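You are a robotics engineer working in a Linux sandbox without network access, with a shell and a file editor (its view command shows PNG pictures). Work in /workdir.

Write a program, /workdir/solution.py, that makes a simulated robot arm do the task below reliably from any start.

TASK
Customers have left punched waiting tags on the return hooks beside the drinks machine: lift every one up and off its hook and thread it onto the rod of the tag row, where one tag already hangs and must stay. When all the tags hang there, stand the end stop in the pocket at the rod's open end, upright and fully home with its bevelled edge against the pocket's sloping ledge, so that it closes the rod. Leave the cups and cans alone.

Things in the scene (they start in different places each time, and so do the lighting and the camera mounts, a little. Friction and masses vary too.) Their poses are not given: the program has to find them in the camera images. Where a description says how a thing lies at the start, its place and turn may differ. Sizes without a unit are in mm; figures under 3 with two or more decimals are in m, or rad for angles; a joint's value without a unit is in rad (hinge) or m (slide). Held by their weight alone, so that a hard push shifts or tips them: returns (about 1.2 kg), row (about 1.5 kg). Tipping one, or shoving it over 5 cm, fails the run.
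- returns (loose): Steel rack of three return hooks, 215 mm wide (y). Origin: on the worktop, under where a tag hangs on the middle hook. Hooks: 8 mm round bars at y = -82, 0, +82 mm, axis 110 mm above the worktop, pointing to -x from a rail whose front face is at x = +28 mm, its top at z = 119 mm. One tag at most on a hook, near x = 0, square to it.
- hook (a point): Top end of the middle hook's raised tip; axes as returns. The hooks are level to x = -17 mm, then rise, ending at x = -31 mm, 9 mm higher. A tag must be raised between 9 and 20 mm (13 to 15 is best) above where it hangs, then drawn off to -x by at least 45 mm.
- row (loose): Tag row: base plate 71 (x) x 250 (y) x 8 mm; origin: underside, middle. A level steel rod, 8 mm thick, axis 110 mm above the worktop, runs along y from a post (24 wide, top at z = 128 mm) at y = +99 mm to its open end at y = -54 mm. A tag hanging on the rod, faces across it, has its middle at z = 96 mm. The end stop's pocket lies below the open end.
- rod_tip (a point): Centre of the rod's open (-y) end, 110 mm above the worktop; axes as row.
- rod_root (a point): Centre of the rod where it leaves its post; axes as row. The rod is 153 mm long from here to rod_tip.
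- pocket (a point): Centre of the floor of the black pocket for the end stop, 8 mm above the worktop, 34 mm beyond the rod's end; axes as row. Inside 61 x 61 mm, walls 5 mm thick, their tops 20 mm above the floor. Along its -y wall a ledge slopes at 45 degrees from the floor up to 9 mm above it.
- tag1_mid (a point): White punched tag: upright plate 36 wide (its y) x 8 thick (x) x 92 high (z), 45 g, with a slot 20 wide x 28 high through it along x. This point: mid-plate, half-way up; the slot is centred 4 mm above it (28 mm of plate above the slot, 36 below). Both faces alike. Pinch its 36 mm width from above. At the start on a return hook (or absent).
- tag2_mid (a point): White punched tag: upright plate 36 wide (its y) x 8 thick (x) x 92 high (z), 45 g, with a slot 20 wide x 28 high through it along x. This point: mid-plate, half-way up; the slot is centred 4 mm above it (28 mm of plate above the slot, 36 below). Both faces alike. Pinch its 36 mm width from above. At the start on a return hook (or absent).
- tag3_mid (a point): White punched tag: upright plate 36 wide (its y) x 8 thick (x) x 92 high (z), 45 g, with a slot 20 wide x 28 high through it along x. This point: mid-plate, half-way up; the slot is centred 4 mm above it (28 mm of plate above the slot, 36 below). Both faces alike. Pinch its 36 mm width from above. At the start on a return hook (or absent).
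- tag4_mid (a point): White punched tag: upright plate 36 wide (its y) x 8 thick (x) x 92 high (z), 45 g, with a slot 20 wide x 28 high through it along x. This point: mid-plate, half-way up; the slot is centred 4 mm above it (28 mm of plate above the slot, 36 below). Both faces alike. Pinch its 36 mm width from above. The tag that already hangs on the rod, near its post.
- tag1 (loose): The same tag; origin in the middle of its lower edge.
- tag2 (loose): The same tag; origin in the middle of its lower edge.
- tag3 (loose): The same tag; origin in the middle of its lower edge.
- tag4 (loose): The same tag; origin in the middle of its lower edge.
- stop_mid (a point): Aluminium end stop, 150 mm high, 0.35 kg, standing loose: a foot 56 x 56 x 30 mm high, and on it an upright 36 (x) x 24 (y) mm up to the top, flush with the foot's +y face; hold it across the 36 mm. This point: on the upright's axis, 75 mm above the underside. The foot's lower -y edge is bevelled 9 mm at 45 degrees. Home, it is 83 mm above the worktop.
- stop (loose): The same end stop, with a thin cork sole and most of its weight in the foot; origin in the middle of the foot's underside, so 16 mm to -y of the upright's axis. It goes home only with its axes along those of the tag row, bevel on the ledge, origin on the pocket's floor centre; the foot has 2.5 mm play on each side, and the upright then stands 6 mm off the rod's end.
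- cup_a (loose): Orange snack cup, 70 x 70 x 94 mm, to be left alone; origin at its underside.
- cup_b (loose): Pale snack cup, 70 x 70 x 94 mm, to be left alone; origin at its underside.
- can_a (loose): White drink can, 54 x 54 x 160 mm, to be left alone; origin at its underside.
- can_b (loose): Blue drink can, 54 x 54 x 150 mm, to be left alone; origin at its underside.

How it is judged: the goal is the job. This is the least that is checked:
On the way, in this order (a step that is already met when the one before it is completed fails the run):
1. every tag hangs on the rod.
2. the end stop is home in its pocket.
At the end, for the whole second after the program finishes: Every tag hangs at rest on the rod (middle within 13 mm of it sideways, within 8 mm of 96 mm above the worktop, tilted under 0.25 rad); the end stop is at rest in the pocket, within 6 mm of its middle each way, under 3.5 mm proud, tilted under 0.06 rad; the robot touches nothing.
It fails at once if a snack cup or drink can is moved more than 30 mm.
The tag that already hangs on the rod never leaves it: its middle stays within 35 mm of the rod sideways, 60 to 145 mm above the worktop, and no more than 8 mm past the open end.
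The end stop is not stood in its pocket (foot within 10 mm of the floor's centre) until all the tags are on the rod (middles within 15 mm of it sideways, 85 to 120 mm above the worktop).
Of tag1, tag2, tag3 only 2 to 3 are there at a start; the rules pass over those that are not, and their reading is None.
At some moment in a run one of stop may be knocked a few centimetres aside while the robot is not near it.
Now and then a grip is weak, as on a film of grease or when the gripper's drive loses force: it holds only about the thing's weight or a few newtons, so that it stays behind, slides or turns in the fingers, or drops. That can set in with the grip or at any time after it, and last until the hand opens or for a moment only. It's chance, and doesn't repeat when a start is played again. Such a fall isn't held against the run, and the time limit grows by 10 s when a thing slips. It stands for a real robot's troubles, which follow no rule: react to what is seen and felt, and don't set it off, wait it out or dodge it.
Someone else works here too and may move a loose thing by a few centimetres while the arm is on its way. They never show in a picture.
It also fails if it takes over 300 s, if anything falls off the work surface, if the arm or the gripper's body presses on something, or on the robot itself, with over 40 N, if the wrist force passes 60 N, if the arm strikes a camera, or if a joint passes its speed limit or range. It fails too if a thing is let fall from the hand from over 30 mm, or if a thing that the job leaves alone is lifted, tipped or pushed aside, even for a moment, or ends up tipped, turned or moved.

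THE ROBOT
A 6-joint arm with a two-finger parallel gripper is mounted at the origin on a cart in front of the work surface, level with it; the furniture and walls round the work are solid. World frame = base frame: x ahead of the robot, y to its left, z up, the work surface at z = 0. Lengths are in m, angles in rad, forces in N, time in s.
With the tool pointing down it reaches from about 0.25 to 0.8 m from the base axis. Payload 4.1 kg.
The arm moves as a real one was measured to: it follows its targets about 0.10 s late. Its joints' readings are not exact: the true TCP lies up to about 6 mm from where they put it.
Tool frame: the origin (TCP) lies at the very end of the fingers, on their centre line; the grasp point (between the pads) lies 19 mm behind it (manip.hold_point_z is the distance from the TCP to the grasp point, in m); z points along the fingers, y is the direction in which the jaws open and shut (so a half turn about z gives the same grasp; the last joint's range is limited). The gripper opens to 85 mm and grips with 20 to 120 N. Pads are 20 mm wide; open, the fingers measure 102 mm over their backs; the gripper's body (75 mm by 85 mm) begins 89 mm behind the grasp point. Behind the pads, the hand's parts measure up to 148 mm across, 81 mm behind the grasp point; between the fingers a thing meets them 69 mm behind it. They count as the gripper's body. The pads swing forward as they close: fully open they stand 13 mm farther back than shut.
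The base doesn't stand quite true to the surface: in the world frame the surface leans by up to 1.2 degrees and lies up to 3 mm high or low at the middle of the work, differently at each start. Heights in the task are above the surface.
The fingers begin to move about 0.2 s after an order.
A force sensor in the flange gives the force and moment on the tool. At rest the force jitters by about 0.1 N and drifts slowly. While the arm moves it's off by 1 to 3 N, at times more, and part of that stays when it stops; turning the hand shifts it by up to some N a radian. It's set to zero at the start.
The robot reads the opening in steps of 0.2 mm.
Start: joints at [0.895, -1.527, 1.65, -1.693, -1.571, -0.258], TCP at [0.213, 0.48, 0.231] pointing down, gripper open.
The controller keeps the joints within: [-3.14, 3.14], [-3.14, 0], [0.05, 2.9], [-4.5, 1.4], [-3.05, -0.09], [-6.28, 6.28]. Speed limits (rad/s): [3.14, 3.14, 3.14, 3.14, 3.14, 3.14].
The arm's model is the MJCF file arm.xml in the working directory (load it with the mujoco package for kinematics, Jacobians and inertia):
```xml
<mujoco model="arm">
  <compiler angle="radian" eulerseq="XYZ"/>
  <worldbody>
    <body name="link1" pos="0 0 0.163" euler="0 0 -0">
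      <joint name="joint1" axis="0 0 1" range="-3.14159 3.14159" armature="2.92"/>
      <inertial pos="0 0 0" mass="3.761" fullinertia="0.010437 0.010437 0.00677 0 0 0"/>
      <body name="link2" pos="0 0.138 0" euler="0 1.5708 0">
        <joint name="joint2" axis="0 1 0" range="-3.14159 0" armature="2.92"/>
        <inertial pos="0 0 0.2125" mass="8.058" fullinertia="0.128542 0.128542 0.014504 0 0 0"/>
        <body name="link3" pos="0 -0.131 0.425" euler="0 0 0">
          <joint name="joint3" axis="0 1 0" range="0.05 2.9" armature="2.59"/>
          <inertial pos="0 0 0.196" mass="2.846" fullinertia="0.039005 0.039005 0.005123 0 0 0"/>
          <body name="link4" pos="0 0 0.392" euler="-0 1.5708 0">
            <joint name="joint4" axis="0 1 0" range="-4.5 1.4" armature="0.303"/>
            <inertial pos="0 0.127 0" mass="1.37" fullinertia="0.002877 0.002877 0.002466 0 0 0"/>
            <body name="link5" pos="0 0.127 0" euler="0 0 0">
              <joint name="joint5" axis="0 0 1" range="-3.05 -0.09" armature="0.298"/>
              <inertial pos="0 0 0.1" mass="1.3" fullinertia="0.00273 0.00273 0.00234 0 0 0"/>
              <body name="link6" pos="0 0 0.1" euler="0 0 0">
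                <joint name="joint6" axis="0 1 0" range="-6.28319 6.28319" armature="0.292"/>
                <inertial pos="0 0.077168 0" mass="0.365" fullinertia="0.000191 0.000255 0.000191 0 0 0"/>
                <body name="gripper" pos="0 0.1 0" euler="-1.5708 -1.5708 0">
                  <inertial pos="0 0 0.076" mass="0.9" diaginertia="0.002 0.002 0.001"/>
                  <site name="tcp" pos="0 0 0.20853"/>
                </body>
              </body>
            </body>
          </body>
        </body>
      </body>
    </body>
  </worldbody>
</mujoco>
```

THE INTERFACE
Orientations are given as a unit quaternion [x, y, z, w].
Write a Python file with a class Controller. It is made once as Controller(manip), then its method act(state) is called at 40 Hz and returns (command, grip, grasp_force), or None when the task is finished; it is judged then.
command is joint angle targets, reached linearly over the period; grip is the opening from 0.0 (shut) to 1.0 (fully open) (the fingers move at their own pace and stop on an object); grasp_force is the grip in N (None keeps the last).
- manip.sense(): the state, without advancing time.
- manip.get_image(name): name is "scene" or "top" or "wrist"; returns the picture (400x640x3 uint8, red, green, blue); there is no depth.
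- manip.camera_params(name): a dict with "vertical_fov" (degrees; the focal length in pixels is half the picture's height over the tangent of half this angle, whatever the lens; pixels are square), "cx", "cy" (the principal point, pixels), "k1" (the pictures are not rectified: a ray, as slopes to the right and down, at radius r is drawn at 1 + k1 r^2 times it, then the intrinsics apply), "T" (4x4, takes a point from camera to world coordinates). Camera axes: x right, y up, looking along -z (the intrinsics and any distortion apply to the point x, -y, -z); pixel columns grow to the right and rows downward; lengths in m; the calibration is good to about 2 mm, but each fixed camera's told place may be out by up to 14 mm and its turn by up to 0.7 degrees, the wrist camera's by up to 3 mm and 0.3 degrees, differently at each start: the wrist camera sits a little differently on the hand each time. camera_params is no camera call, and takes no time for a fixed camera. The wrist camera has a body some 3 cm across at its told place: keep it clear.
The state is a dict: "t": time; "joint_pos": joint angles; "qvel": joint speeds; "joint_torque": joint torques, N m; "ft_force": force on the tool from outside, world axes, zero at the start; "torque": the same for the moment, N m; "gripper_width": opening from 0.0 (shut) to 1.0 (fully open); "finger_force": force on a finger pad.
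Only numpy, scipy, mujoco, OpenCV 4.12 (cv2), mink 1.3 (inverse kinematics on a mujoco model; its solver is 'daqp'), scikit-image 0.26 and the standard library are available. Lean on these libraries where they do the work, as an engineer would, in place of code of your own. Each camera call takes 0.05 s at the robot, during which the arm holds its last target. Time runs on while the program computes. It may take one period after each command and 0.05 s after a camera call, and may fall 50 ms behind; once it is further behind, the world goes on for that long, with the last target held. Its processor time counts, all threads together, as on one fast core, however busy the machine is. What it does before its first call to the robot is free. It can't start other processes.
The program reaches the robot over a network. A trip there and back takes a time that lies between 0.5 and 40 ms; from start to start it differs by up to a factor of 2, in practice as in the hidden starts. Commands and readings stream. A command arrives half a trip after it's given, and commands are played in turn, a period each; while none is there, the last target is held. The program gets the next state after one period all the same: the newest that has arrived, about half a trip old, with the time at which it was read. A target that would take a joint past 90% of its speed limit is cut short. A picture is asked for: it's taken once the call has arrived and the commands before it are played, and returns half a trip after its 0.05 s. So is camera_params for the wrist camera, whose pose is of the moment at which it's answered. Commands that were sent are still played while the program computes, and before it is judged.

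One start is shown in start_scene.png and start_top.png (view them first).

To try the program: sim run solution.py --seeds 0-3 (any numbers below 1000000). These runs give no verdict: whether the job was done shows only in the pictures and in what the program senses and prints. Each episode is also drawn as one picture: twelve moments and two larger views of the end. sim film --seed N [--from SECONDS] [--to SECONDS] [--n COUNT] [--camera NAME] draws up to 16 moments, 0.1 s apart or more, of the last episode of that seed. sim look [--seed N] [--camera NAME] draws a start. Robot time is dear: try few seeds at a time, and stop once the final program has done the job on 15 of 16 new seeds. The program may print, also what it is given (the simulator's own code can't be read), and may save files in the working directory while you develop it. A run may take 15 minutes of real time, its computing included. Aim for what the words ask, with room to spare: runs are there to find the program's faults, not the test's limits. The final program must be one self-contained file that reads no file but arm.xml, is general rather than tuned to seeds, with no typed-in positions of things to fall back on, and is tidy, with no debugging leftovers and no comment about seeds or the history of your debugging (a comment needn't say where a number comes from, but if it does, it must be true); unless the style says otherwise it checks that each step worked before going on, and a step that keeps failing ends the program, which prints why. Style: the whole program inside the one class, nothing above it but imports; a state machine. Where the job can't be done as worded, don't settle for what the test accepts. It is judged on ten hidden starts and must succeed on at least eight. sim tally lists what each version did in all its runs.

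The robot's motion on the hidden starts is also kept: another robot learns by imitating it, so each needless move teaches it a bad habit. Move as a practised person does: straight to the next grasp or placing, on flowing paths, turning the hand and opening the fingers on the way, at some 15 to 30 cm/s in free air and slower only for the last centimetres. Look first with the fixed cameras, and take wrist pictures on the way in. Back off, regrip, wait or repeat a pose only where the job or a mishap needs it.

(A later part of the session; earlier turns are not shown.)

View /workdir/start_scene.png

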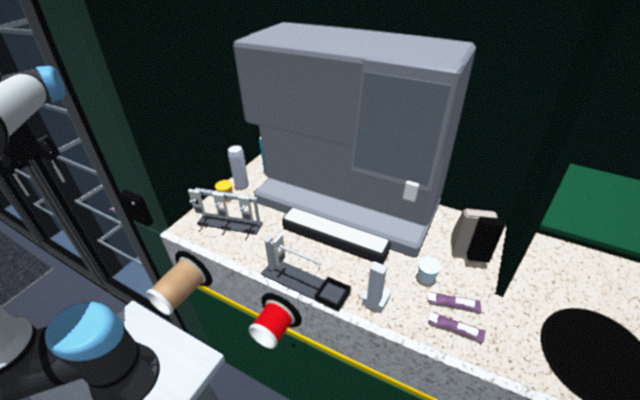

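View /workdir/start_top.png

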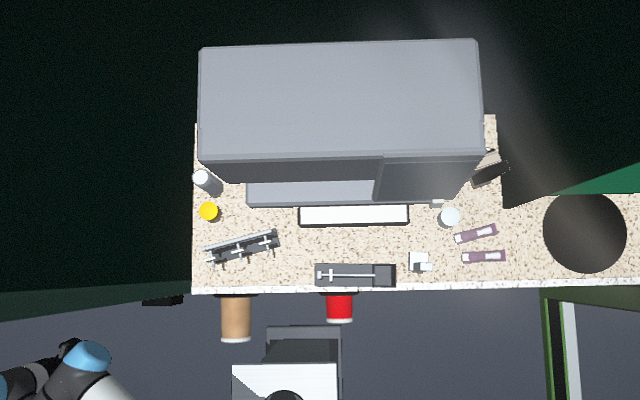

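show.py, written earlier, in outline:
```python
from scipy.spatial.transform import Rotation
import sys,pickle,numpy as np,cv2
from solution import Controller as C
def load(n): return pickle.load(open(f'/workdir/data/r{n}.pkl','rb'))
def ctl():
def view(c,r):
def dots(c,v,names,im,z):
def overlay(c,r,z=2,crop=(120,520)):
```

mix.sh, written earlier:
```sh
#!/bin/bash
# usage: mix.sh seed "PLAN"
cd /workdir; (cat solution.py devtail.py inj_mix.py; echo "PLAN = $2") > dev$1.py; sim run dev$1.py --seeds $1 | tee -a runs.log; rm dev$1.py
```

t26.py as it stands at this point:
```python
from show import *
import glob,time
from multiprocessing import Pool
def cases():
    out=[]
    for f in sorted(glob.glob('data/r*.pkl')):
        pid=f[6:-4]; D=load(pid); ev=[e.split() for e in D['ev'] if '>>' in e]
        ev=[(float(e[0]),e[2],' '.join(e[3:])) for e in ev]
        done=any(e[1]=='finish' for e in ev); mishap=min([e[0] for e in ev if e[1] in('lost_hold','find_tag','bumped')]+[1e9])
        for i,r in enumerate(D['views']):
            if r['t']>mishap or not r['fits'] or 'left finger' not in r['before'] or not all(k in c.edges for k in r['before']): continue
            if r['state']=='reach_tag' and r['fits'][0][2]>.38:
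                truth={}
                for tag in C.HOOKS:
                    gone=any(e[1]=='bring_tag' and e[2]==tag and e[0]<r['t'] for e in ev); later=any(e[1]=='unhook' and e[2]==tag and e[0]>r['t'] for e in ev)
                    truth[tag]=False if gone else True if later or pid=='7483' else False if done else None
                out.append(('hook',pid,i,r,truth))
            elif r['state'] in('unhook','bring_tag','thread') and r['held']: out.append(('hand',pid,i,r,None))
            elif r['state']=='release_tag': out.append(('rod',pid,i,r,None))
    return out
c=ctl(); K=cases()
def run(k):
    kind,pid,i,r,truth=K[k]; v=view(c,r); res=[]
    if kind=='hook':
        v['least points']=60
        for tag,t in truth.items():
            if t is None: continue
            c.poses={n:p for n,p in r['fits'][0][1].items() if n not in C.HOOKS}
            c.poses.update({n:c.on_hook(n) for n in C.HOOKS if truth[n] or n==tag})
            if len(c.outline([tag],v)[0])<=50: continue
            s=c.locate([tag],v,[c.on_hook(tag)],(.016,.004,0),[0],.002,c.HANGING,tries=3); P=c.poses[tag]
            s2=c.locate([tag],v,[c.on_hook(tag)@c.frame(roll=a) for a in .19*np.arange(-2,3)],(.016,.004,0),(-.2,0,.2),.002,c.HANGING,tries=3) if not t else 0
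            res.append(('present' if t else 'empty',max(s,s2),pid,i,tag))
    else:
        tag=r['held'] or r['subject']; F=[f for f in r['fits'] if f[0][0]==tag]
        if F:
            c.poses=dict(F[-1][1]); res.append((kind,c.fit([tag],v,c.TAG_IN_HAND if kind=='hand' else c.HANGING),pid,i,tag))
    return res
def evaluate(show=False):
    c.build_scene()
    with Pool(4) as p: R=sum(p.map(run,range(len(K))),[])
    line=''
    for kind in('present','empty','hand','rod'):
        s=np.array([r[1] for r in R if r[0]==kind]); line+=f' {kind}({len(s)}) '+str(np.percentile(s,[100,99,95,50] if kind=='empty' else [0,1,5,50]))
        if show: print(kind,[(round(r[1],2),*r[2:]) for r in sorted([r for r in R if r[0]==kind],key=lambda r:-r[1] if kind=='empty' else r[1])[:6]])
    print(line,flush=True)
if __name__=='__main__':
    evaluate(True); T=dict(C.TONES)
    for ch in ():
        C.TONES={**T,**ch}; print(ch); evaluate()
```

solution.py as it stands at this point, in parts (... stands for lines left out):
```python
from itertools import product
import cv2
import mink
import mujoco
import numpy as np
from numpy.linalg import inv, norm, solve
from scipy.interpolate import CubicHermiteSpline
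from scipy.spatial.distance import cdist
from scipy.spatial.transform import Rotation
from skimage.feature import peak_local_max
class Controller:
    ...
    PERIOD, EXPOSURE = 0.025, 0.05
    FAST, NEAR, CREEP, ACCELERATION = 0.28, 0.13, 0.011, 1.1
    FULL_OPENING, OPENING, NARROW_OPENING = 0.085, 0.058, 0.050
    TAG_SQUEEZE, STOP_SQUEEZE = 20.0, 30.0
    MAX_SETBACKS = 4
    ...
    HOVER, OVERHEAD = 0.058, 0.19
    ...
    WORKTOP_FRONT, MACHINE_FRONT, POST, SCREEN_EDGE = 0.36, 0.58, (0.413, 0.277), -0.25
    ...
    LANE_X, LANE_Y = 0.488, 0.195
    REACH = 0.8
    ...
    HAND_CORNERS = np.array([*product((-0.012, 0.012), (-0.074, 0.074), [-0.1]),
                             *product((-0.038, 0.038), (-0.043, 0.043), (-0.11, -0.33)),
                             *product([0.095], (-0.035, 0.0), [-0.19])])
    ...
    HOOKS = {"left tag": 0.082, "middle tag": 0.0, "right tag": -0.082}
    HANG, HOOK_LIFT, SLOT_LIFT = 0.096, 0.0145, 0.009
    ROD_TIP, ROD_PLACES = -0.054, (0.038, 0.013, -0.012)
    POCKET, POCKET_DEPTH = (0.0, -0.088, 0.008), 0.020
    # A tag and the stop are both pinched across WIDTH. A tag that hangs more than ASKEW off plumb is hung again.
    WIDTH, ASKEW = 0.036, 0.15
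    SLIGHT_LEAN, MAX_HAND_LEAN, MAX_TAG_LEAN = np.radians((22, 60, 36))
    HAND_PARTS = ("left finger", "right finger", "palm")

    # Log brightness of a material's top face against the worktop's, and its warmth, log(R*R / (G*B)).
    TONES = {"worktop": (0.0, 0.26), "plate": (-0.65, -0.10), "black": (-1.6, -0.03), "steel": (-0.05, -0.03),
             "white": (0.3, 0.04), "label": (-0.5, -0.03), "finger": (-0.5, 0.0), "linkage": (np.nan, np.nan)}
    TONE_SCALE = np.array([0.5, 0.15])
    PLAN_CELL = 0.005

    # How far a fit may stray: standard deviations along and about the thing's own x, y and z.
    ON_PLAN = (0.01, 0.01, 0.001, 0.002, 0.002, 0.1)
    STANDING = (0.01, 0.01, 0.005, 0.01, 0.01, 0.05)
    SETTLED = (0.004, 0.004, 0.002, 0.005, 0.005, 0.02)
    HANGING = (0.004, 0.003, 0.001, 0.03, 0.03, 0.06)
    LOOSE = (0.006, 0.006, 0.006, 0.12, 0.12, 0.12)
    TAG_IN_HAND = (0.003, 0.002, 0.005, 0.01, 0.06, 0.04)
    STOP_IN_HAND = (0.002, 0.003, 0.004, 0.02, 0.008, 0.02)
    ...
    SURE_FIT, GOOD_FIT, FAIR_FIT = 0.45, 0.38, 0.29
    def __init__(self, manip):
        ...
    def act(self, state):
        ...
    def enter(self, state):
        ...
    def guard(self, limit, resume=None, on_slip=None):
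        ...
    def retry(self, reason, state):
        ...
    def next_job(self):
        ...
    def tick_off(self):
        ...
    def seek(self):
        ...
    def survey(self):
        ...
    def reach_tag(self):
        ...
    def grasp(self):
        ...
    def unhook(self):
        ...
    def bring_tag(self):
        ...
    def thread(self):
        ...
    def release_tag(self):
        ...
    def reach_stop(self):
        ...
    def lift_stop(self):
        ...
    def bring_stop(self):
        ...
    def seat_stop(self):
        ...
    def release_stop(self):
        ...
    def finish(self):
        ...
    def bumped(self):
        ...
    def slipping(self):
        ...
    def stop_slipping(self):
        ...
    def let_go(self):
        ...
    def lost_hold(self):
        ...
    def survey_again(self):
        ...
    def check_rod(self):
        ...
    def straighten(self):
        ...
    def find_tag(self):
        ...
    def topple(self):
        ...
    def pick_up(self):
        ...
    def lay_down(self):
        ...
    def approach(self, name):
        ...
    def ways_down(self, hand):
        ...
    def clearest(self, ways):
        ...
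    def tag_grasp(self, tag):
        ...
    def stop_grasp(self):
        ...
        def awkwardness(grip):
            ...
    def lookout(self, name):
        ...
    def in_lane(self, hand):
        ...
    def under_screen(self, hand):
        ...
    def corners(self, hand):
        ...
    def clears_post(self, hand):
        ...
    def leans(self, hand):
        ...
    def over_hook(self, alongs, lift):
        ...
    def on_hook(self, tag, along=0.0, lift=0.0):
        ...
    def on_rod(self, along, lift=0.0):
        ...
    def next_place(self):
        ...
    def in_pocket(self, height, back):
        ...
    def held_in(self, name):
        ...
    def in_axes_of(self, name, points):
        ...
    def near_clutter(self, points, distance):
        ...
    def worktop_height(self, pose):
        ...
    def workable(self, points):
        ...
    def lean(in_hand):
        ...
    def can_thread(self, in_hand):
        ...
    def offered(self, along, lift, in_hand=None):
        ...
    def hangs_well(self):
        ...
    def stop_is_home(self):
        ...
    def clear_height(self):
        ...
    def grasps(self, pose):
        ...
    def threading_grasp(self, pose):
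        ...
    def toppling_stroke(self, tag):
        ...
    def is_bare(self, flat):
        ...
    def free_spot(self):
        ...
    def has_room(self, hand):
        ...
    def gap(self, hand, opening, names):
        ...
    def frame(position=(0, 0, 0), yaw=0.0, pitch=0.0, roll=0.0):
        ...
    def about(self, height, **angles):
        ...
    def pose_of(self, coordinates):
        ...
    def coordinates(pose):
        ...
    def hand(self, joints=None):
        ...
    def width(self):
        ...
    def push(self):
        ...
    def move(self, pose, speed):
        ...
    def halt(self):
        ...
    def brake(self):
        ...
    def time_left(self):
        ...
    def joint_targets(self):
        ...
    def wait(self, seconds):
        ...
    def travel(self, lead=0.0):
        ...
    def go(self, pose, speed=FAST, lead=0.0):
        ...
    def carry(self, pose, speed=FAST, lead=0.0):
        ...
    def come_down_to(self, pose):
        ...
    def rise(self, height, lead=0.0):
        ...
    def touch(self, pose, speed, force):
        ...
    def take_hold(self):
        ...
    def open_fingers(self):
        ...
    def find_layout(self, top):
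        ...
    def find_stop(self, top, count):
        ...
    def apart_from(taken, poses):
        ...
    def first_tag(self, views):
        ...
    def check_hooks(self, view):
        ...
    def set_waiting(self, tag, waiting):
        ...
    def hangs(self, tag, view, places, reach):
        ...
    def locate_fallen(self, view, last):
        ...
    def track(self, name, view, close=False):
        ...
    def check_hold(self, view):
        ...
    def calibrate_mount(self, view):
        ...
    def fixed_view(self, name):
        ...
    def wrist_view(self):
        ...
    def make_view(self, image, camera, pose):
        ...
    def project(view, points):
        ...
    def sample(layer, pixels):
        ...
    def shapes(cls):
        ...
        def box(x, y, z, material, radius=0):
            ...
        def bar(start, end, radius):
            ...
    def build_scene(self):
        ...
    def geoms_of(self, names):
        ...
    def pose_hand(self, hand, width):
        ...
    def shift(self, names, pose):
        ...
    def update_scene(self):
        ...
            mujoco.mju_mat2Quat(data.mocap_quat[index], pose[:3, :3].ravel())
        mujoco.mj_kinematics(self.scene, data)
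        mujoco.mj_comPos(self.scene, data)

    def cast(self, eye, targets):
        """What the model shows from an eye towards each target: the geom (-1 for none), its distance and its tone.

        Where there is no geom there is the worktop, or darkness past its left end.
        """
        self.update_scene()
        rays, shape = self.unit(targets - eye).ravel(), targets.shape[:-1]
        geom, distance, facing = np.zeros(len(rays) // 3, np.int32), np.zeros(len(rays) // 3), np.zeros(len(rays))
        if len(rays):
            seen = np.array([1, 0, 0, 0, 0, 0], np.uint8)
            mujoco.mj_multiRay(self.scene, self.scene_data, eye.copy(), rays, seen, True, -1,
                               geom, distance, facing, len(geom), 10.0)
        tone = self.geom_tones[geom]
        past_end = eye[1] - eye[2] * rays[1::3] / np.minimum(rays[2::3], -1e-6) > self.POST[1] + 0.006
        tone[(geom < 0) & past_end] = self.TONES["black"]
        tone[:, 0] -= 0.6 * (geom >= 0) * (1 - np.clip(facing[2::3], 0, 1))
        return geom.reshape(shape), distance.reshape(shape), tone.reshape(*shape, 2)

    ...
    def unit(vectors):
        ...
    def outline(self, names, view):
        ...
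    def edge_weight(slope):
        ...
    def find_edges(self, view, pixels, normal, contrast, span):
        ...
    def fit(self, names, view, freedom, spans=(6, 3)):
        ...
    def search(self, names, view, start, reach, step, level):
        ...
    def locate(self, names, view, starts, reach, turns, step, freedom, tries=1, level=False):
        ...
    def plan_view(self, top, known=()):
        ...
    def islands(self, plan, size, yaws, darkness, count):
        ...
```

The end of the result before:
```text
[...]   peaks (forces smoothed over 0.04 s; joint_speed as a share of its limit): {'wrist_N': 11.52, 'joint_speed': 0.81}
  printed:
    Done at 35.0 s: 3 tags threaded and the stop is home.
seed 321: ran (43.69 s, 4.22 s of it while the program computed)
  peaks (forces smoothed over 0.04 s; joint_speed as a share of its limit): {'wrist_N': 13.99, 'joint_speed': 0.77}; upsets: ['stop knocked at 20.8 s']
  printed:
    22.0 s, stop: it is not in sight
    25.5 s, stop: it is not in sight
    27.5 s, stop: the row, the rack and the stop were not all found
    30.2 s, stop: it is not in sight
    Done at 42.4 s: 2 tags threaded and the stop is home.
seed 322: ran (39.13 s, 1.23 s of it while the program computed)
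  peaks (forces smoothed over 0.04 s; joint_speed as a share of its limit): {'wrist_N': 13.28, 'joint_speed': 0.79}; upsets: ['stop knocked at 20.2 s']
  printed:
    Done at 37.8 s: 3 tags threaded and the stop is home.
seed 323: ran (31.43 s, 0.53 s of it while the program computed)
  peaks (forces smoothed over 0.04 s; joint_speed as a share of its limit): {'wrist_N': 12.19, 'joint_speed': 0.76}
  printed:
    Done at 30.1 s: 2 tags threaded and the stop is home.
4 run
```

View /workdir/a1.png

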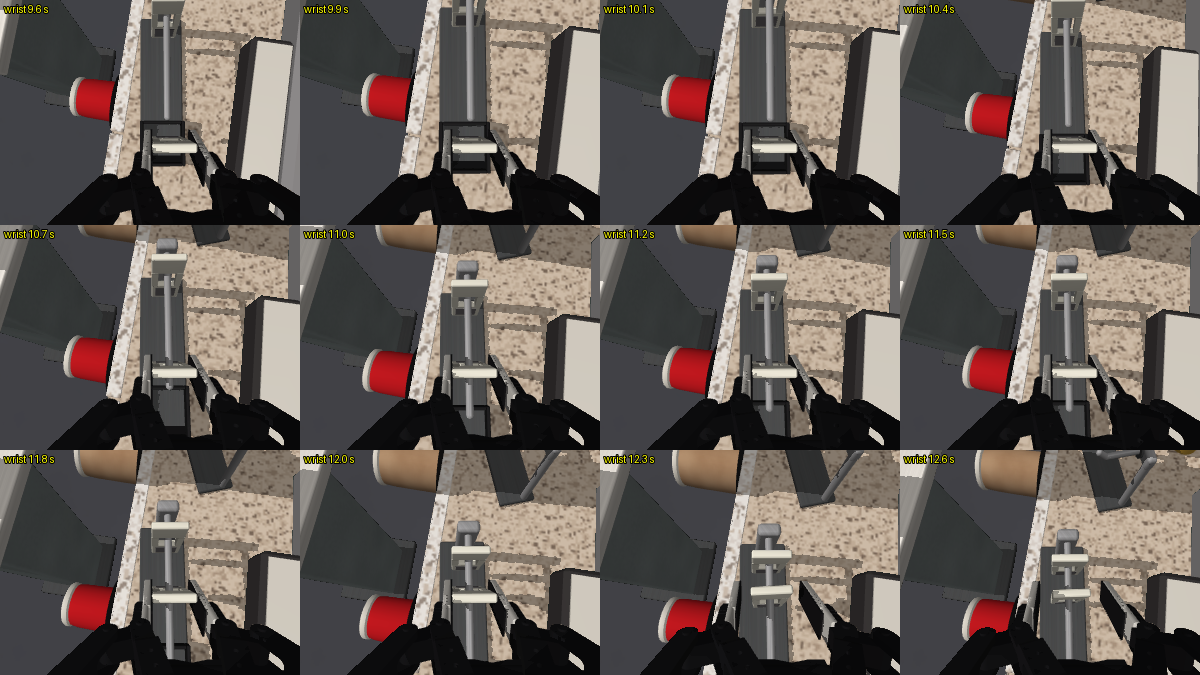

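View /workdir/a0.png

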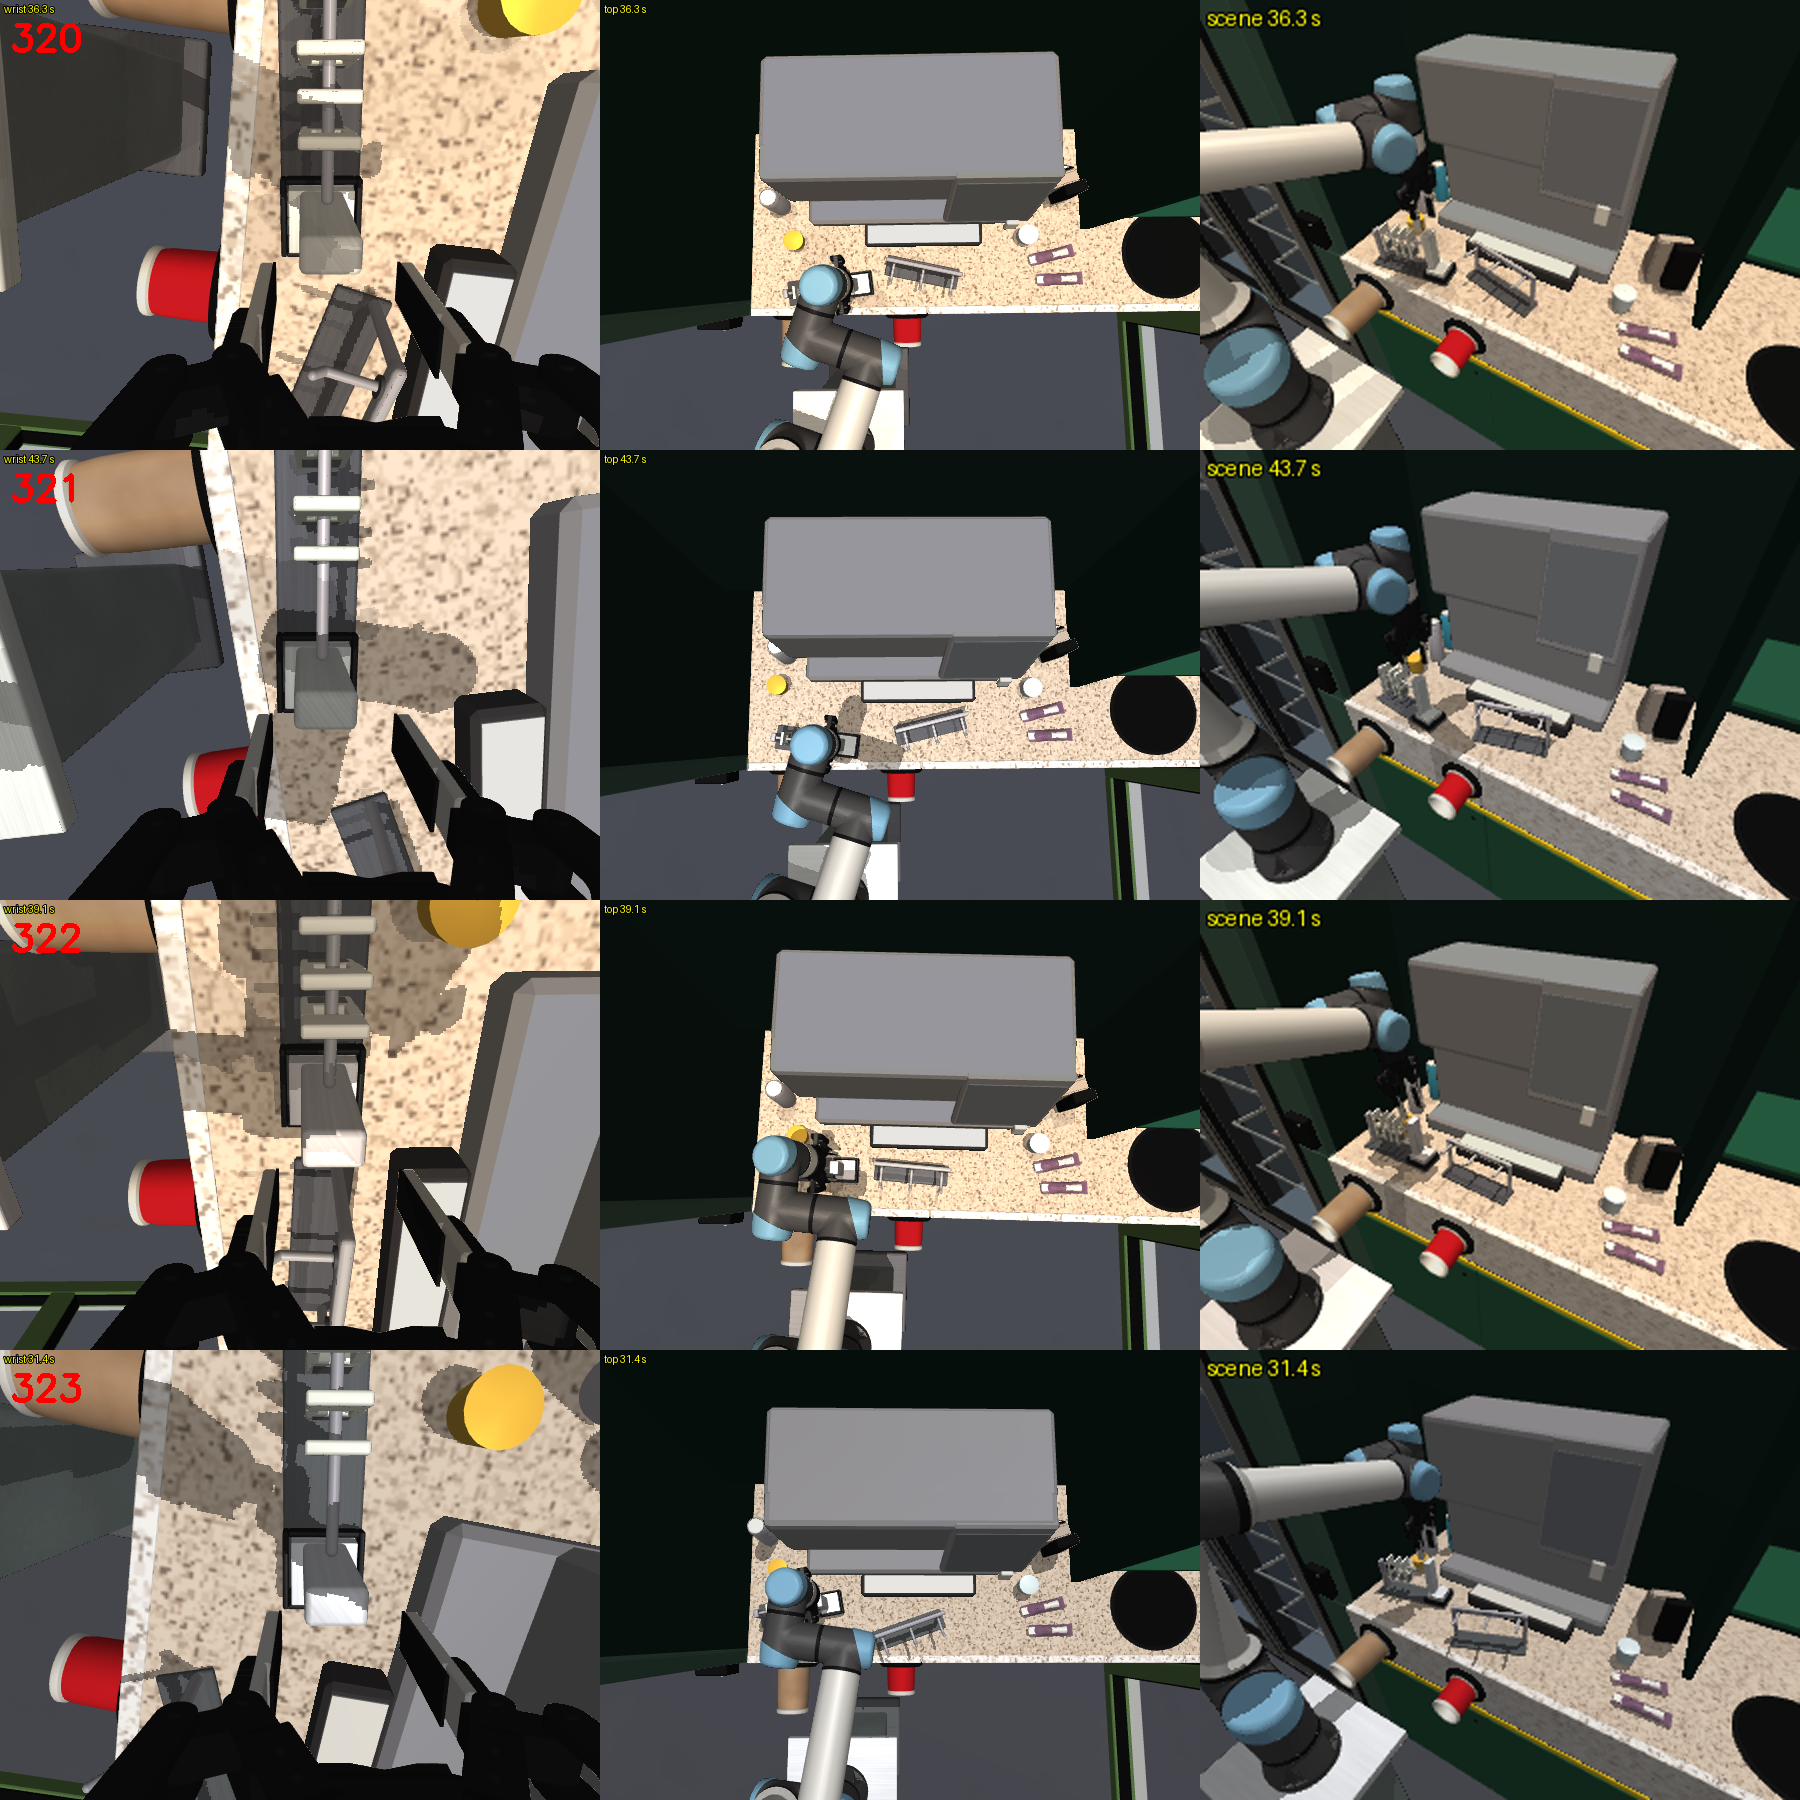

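```bash
cd /workdir && f=$(sim film --seed 321 --from 20.4 --to 35.4 --n 16 --camera wrist | sed 's/.*: //'); cp $f a1.png; f=$(sim film --seed 321 --from 20.4 --to 35.4 --n 16 --camera top | sed 's/.*: //'); cp $f a2.png
```

View /workdir/a1.png

View /workdir/a2.png

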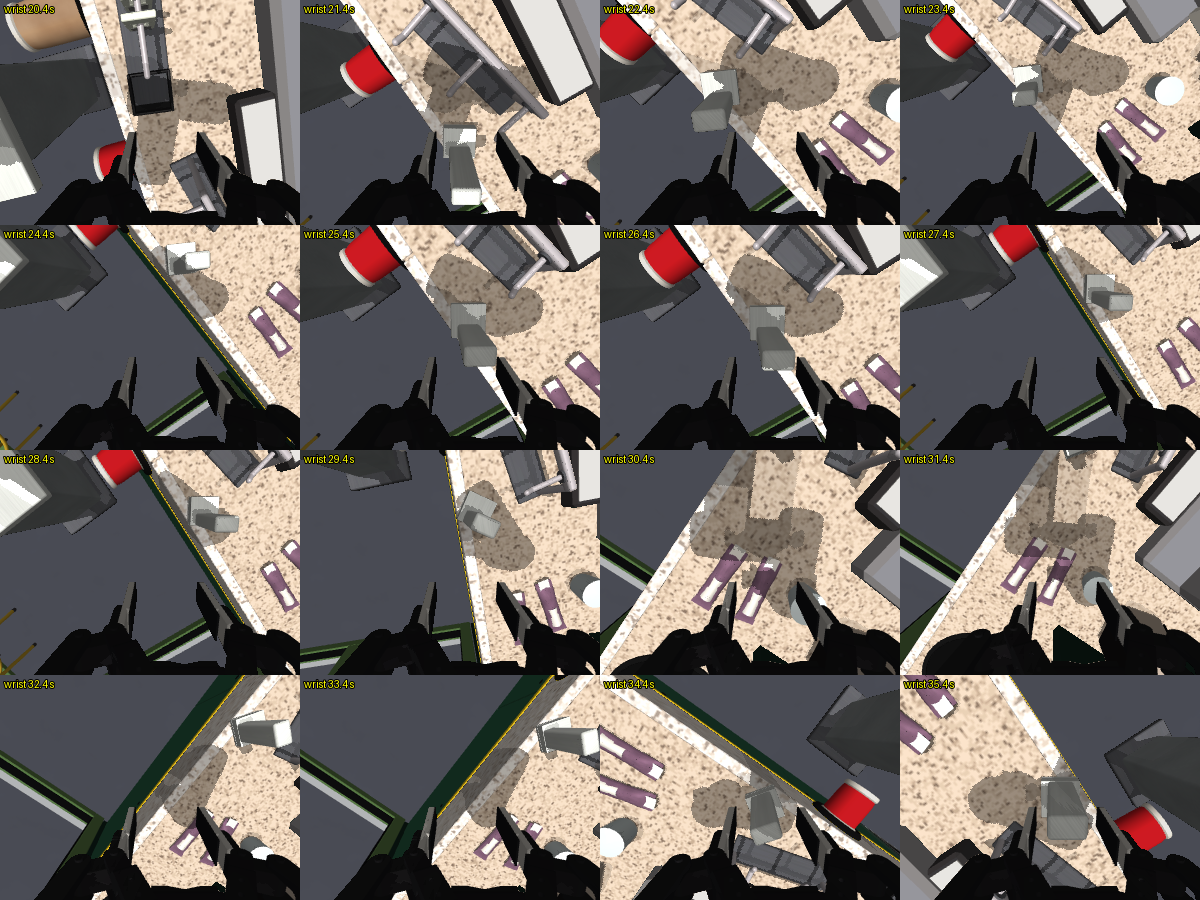

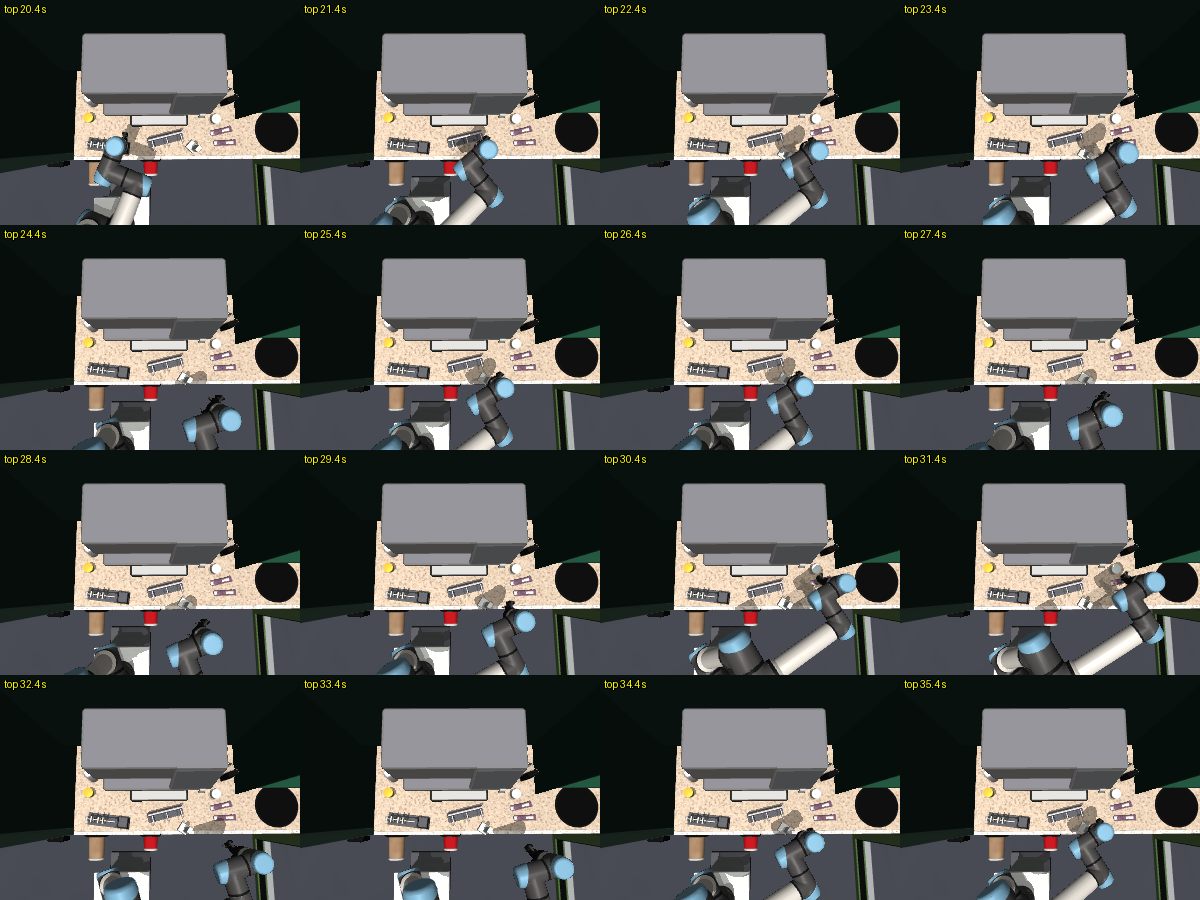

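```bash
cd /workdir && ./mix.sh 321 "[]" > o321; head -2 o321 | cut -c1-200; sed -n '/reach_stop/,$p' o321 | cut -c1-170
```

```text
seed 321: ran (46.81 s, 4.37 s of it while the program computed)
  peaks (forces smoothed over 0.04 s; joint_speed as a share of its limit): {'wrist_N': 16.3, 'joint_speed': 0.77}; upsets: ['stop knocked at 20.8 s']
    19.80 >> reach_stop stop
    22.13    v13 stop score 0.07 world [408.3 -381.5 -0.8] [133.6 0.4 -0.6] 36 ms
    22.13    v13 stop score 0.38 world [395.1 -369.2 -3.3] [145.8 -0.3 -0.8] 654 ms
    22.1 s, stop: it is not in sight
    22.13 >> survey_again stop
    24.11    v14 row score 0.73 world [441.5 83.9 -0.0] [-7.6 -0.0 0.0] 87 ms
    24.11    v14 returns score 0.75 world [457.2 -258.6 0.1] [12.8 -0.0 0.0] 56 ms
    24.11    v14 stop score 0.35 world [586.1 -558.8 -0.0] [36.6 0.0 -0.0] 43 ms
    24.11    v14 stop score 0.50 world [388.0 -360.2 -0.1] [144.8 -0.0 0.0] 51 ms
    24.11    v14 stop score 0.32 world [448.7 -651.7 -0.0] [0.7 -0.0 0.0] 38 ms
    24.11 >> let_go stop
    24.50 >> reach_stop stop
    25.51    v15 stop score 0.34 world [395.4 -369.3 4.3] [146.8 -0.8 0.3] 28 ms
    25.51    v15 stop score 0.34 world [395.4 -369.3 4.3] [146.8 -0.8 0.3] 643 ms
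    25.5 s, stop: it is not in sight
    25.51 >> survey_again stop
    27.33    v16 row score 0.72 world [441.5 83.8 -0.0] [-7.7 -0.0 0.0] 86 ms
    27.33    v16 returns score 0.75 world [457.1 -258.4 0.0] [12.8 -0.0 0.0] 74 ms
    27.33    v16 stop score 0.35 world [586.1 -558.6 -0.0] [36.5 0.0 -0.0] 35 ms
    27.33    v16 stop score 0.33 world [448.8 -651.5 -0.0] [0.9 -0.0 0.0] 36 ms
    27.3 s, stop: the row, the rack and the stop were not all found
    27.33 >> survey_again stop
    27.77    v17 row score 0.72 world [441.4 83.7 -0.0] [-7.6 -0.0 0.0] 211 ms
    27.77    v17 returns score 0.75 world [457.2 -258.6 0.1] [12.8 -0.0 0.0] 155 ms
    27.77    v17 stop score 0.36 world [586.1 -558.9 -0.0] [36.6 0.0 -0.0] 44 ms
    27.77    v17 stop score 0.32 world [448.5 -651.5 -0.0] [0.4 -0.0 0.0] 44 ms
    27.77    v17 stop score 0.34 world [579.8 -81.2 -0.0] [177.7 0.0 0.0] 41 ms
    27.77    v17 stop score 0.30 world [579.8 -359.2 0.0] [2.1 -0.0 0.0] 40 ms
    27.77    v17 stop score 0.29 world [500.0 -613.5 -0.0] [20.5 0.0 -0.0] 44 ms
    27.77 >> let_go stop
    28.52 >> reach_stop stop
    30.00    v18 stop score 0.17 world [610.1 -567.6 0.1] [45.5 0.1 -0.1] 31 ms
    30.00    v18 stop score 0.19 world [605.8 -565.3 2.5] [49.2 0.3 -0.1] 687 ms
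    30.0 s, stop: it is not in sight
    30.00 >> survey_again stop
    32.42    v19 row score 0.72 world [441.5 83.9 -0.0] [-7.6 -0.0 0.0] 240 ms
    32.42    v19 returns score 0.75 world [457.2 -258.6 0.1] [12.7 -0.0 0.0] 167 ms
    32.42    v19 stop score 0.46 world [387.9 -360.0 -0.1] [147.2 -0.0 0.0] 44 ms
    32.42    v19 stop score 0.23 world [467.6 -643.5 0.0] [89.4 -0.0 -0.0] 44 ms
    32.42    v19 stop score 0.33 world [579.8 -81.2 -0.0] [178.1 0.0 0.0] 42 ms
    32.42    v19 stop score 0.28 world [580.1 -359.4 0.0] [1.8 -0.0 0.0] 44 ms
    32.42    v19 stop score 0.35 world [351.2 137.1 0.0] [-92.2 0.0 0.0] 44 ms
    32.42 >> let_go stop
    33.18 >> reach_stop stop
    34.74    v20 stop score 0.51 world [394.7 -369.2 3.4] [145.9 -1.4 0.3] 28 ms
    34.74 >> grasp stop
    35.82 >> lift_stop stop
    36.33    v21 stop score 0.18 hand [-18.9 -1.0 -107.9] [-90.1 -0.2 0.0] 8 ms
    36.33    v21 stop score 0.43 hand [-16.4 -0.4 -135.1] [-90.4 -0.2 0.5] 20 ms
    36.33    v21 stop score 0.43 hand [-16.4 -0.4 -135.1] [-90.4 -0.2 0.5] 108 ms
    36.6 s, stop: it slipped as it was lifted
    36.62 >> let_go stop
    37.27 >> reach_stop stop
    37.51    v22 stop score 0.44 world [394.2 -369.0 2.6] [145.3 -1.5 0.6] 35 ms
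    37.51 >> grasp stop
    38.48 >> lift_stop stop
    38.99    v23 stop score 0.42 hand [-16.7 0.4 -105.3] [-89.6 0.0 0.0] 9 ms
    38.99    v23 stop score 0.42 hand [-17.0 0.5 -106.7] [-89.7 0.2 0.2] 38 ms
    38.99    v23 stop score 0.42 hand [-17.0 0.5 -106.7] [-89.7 0.2 0.2] 104 ms
    38.99 >> bring_stop stop
    42.00 >> seat_stop stop
    42.16    v24 row score 0.56 world [446.5 74.5 2.1] [-7.5 -0.2 -0.0] 16 ms
    42.16    v24 stop score 0.58 hand [-17.4 0.6 -107.1] [-89.5 0.4 0.2] 4 ms
    42.16    v24 stop score 0.60 hand [-17.2 0.6 -105.8] [-89.5 0.2 -0.0] 32 ms
    44.13 >> release_stop stop
    44.59    v25 row score 0.60 world [446.5 74.7 2.9] [-7.5 -0.3 -0.1] 8 ms
    44.59    v25 stop score 0.59 world [435.2 -12.1 11.1] [-6.9 -0.3 0.3] 4 ms
    44.59 >> finish stop
    Done at 45.2 s: 2 tags threaded and the stop is home.
    saved /workdir/data/r10284.pkl
seed 321 drawn, picture: /workdir/pics/film_106_321.png
1 run
```

```bash
cd /workdir && export OMP_NUM_THREADS=1 OPENBLAS_NUM_THREADS=1; cat > t37.py <<'E'
from show import *
import glob
from multiprocessing import Pool
c=ctl()
def run(f):
    out=[]
    for k,v in enumerate(load(f[6:-4])['views']):
        if v['cam']['vertical_fov']!=W or not all(n in c.edges for n in v['before']): continue
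        w=view(c,v); last={x[0][0]:x for x in v['fits']}
        for n,(names,P,sc) in last.items():
            if n in('row','returns','stop') and sc>.33: c.poses=dict(P); c.riders={'row':[],'returns':[]}; out.append((n,f[6:-4],k,c.fit([n],w,c.SETTLED)))
    return out
W=load(10284)['views'][13]['cam']['vertical_fov']
if __name__=='__main__':
    W0=None
    def run2(f): pass
    import itertools
    fs=sorted(glob.glob('data/r*.pkl')); R=[]
    for f in fs:
        W=[v for v in load(f[6:-4])['views'] if v['state']!='survey'][0]['cam']['vertical_fov'] if len(load(f[6:-4])['views'])>3 else 0
        R+=run(f)
    for n in('row','returns','stop'):
        Q=[r for r in R if r[0]==n]; print(n,len(Q),np.percentile([r[3] for r in Q],[0,1,5,50]),[(r[1],r[2],round(float(r[3]),2)) for r in sorted(Q,key=lambda r:r[3])[:5]])
    print([(r[2],round(float(r[3]),2)) for r in R if r[1]=='10284' and r[0]=='stop'])
E
python3 t37.py; python3 t26.py | tail -1; python3 - <<'E'
s=open('solution.py').read()
def rep(a,b):
    global s
    assert s.count(a)==1,(s.count(a),a)
    s=s.replace(a,b)
rep('''        past_end = eye[1] - eye[2] * rays[1::3] / np.minimum(rays[2::3], -1e-6) > self.POST[1] + 0.006
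        tone[(geom < 0) & past_end] = self.TONES["black"]
''','''        x, y = (eye[axis] - eye[2] * rays[axis::3] / np.minimum(rays[2::3], -1e-6) for axis in (0, 1))
        tone[(geom < 0) & ((x < self.WORKTOP_FRONT - 0.005) | (y > self.POST[1] + 0.006))] = self.TONES["floor"]
''')
rep("or darkness past its left end.","or the floor past its front edge and its left end.")
rep('''"white": (0.3, 0.04), "label": (-0.5, -0.03), "finger": (-0.5, 0.0), "linkage": (np.nan, np.nan)}''','''"white": (0.3, 0.04), "label": (-0.5, -0.03), "finger": (-0.5, 0.0), "floor": (-1.2, -0.1),
             "linkage": (np.nan, np.nan)}''')
open('solution.py','w').write(s)
E
echo after; python3 t37.py; python3 t26.py
```

```text
 present(173) [0.37 0.38 0.41 0.53] empty(90) [0.26 0.24 0.23 0.17] hand(260) [0.2  0.3  0.44 0.55] rod(76) [0.38 0.38 0.39 0.53]
after
present [(np.float64(0.37), '7483', 3, 'middle tag'), (np.float64(0.38), '7816', 3, 'middle tag'), (np.float64(0.38), '9854', 3, 'middle tag'), (np.float64(0.38), '10284', 8, 'right tag'), (np.float64(0.39), '7816', 9, 'right tag'), (np.float64(0.39), '4937', 17, 'right tag')]
empty [(np.float64(0.26), '6921', 13, 'left tag'), (np.float64(0.25), '7260', 17, 'left tag'), (np.float64(0.24), '6420', 13, 'left tag'), (np.float64(0.24), '7486', 13, 'left tag'), (np.float64(0.24), '5205', 17, 'middle tag'), (np.float64(0.23), '5726', 11, 'middle tag')]
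hand [(np.float64(0.2), '5573', 5, 'left tag'), (np.float64(0.23), '2512', 5, 'middle tag'), (np.float64(0.28), '4630', 5, 'left tag'), (np.float64(0.31), '7810', 6, 'left tag'), (np.float64(0.36), '10284', 9, 'right tag'), (np.float64(0.4), '7810', 11, 'middle tag')]
rod [(np.float64(0.38), '9855', 12, 'middle tag'), (np.float64(0.38), '2428', 7, 'middle tag'), (np.float64(0.39), '9855', 7, 'left tag'), (np.float64(0.39), '7260', 7, 'middle tag'), (np.float64(0.39), '9855', 17, 'right tag'), (np.float64(0.4), '2436', 7, 'left tag')]
 present(173) [0.37 0.38 0.41 0.53] empty(90) [0.26 0.25 0.23 0.17] hand(260) [0.2  0.3  0.44 0.55] rod(76) [0.38 0.38 0.39 0.53]
Traceback (most recent call last):
  File "/workdir/t37.py", line 20, in <module>
    W=[v for v in load(f[6:-4])['views'] if v['state']!='survey'][0]['cam']['vertical_fov'] if len(load(f[6:-4])['views'])>3 else 0
      ~~~~~~~~~~~~~~~~~~~~~~~~~~~~~~~~~~~~~~~~~~~~~~~~~~~~~~~~~~~^^^
IndexError: list index out of range
Traceback (most recent call last):
  File "/workdir/t37.py", line 20, in <module>
    W=[v for v in load(f[6:-4])['views'] if v['state']!='survey'][0]['cam']['vertical_fov'] if len(load(f[6:-4])['views'])>3 else 0
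      ~~~~~~~~~~~~~~~~~~~~~~~~~~~~~~~~~~~~~~~~~~~~~~~~~~~~~~~~~~~^^^
IndexError: list index out of range
```

```bash
cd /workdir && export OMP_NUM_THREADS=1 OPENBLAS_NUM_THREADS=1; cat > t37.py <<'E'
from show import *
import glob,v8
def run(c,f):
    out=[]
    for k,v in enumerate(load(f[6:-4])['views']):
        if v['state'].startswith('survey') or not all(n in c.edges for n in v['before']): continue
        w=view(c,v); last={x[0][0]:x for x in v['fits']}
        for n,(names,P,sc) in last.items():
            if n in('row','returns','stop') and sc>.33: c.poses=dict(P); c.riders={'row':[],'returns':[]}; out.append((n,f[6:-4],k,c.fit([n],w,c.SETTLED)))
    return out
for label in('old','new'):
    c=ctl()
    if label=='old': c.cast=lambda *a,c=c: v8.Controller.cast(c,*a)
    R=sum((run(c,f) for f in sorted(glob.glob('data/r*.pkl'))),[]); print(label)
    for n in('row','returns','stop'):
        Q=[r for r in R if r[0]==n]; print(n,len(Q),np.percentile([r[3] for r in Q],[0,1,5,50]),[(r[1],r[2],round(float(r[3]),2)) for r in sorted(Q,key=lambda r:r[3])[:5]])
    print([(r[2],round(float(r[3]),2)) for r in R if r[1]=='10284' and r[0]=='stop'])
c=ctl(); D=load(10284); E=load(7810)
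sheet([overlay(c,r,2,(170,470))[100:600] for r in (D['views'][13],D['views'][15],D['views'][9],E['views'][6])],4,'a0.png')
E
python3 t37.py; python3 show.py 7810 | grep "v6 \|v5 \|v7 "; python3 show.py 10284 | grep "v8 \|v9 "
```

View /workdir/a0.png

```text
old
row 295 [0.18 0.21 0.52 0.7 ] [('6420', 26, 0.18), ('6420', 27, 0.2), ('6420', 24, 0.21), ('6420', 23, 0.21), ('6420', 25, 0.25)]
returns 156 [0.44 0.46 0.48 0.6 ] [('2436', 3, 0.44), ('10284', 3, 0.46), ('9855', 3, 0.46), ('7816', 3, 0.47), ('7483', 3, 0.47)]
stop 156 [0.34 0.37 0.42 0.61] [('10284', 15, 0.34), ('4934', 22, 0.35), ('10284', 13, 0.38), ('6420', 27, 0.4), ('6420', 26, 0.42)]
[(13, 0.38), (15, 0.34), (20, 0.49), (21, 0.43), (22, 0.43), (23, 0.42), (24, 0.6), (25, 0.59)]
new
row 295 [0.18 0.21 0.52 0.7 ] [('6420', 26, 0.18), ('6420', 27, 0.2), ('6420', 24, 0.21), ('6420', 23, 0.21), ('6420', 25, 0.25)]
returns 156 [0.44 0.46 0.48 0.6 ] [('2436', 3, 0.44), ('10284', 3, 0.46), ('9855', 3, 0.46), ('7816', 3, 0.47), ('7483', 3, 0.47)]
stop 156 [0.35 0.39 0.43 0.61] [('4934', 22, 0.35), ('10284', 15, 0.37), ('6420', 27, 0.4), ('6420', 26, 0.42), ('6420', 23, 0.42)]
[(13, 0.44), (15, 0.37), (20, 0.48), (21, 0.43), (22, 0.45), (23, 0.42), (24, 0.6), (25, 0.59)]
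5.67    v5 left tag score 0.54 hand [-5.0 0.2 -0.2] [179.8 -18.8 0.2] 4 ms
5.67    v5 left tag score 0.54 hand [-6.1 -0.2 -2.3] [-179.9 -18.9 0.0] 24 ms
9.68    v6 row score 0.63 world [500.6 -182.6 4.4] [10.9 0.2 -0.9] 32 ms
9.68    v6 left tag score 0.43 hand [-5.8 -0.2 -1.6] [-179.9 -18.8 0.2] 0 ms
9.68    v6 left tag score 0.44 hand [-11.0 0.1 1.1] [-179.8 -26.5 0.0] 22 ms
9.68    v6 left tag score 0.42 hand [-11.3 -0.0 0.6] [-179.8 -26.5 0.0] 72 ms
10.74    v7 row score 0.58 world [501.2 -182.6 4.8] [10.9 0.3 -0.9] 11 ms
10.74    v7 left tag score 0.59 hand [-6.1 -0.3 -1.9] [-179.5 -18.9 0.1] 1 ms
10.74    v7 left tag score 0.59 hand [-5.8 -0.2 -1.4] [-179.5 -18.9 0.2] 20 ms
13.03    v8 returns score 0.57 world [464.2 -266.6 3.7] [13.1 -0.8 0.1] 40 ms
13.03    v8 left tag score 0.15 returns [14.0 79.3 95.9] [0.7 0.3 0.4] 12 ms
13.03    v8 left tag score 0.15 returns [11.1 79.3 95.9] [13.7 -0.6 0.2] 32 ms
13.03    v8 right tag score 0.38 returns [5.6 -81.9 95.9] [-0.2 0.1 -0.0] 8 ms
14.53    v9 right tag score 0.36 hand [-0.7 -0.1 -4.2] [179.9 -0.1 0.0] 8 ms
14.53    v9 right tag score 0.36 hand [-0.7 -0.1 -4.2] [179.9 -0.1 0.0] 36 ms
14.53    v9 right tag score 0.36 hand [-0.7 -0.1 -4.2] [179.9 -0.1 0.0] 121 ms
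```

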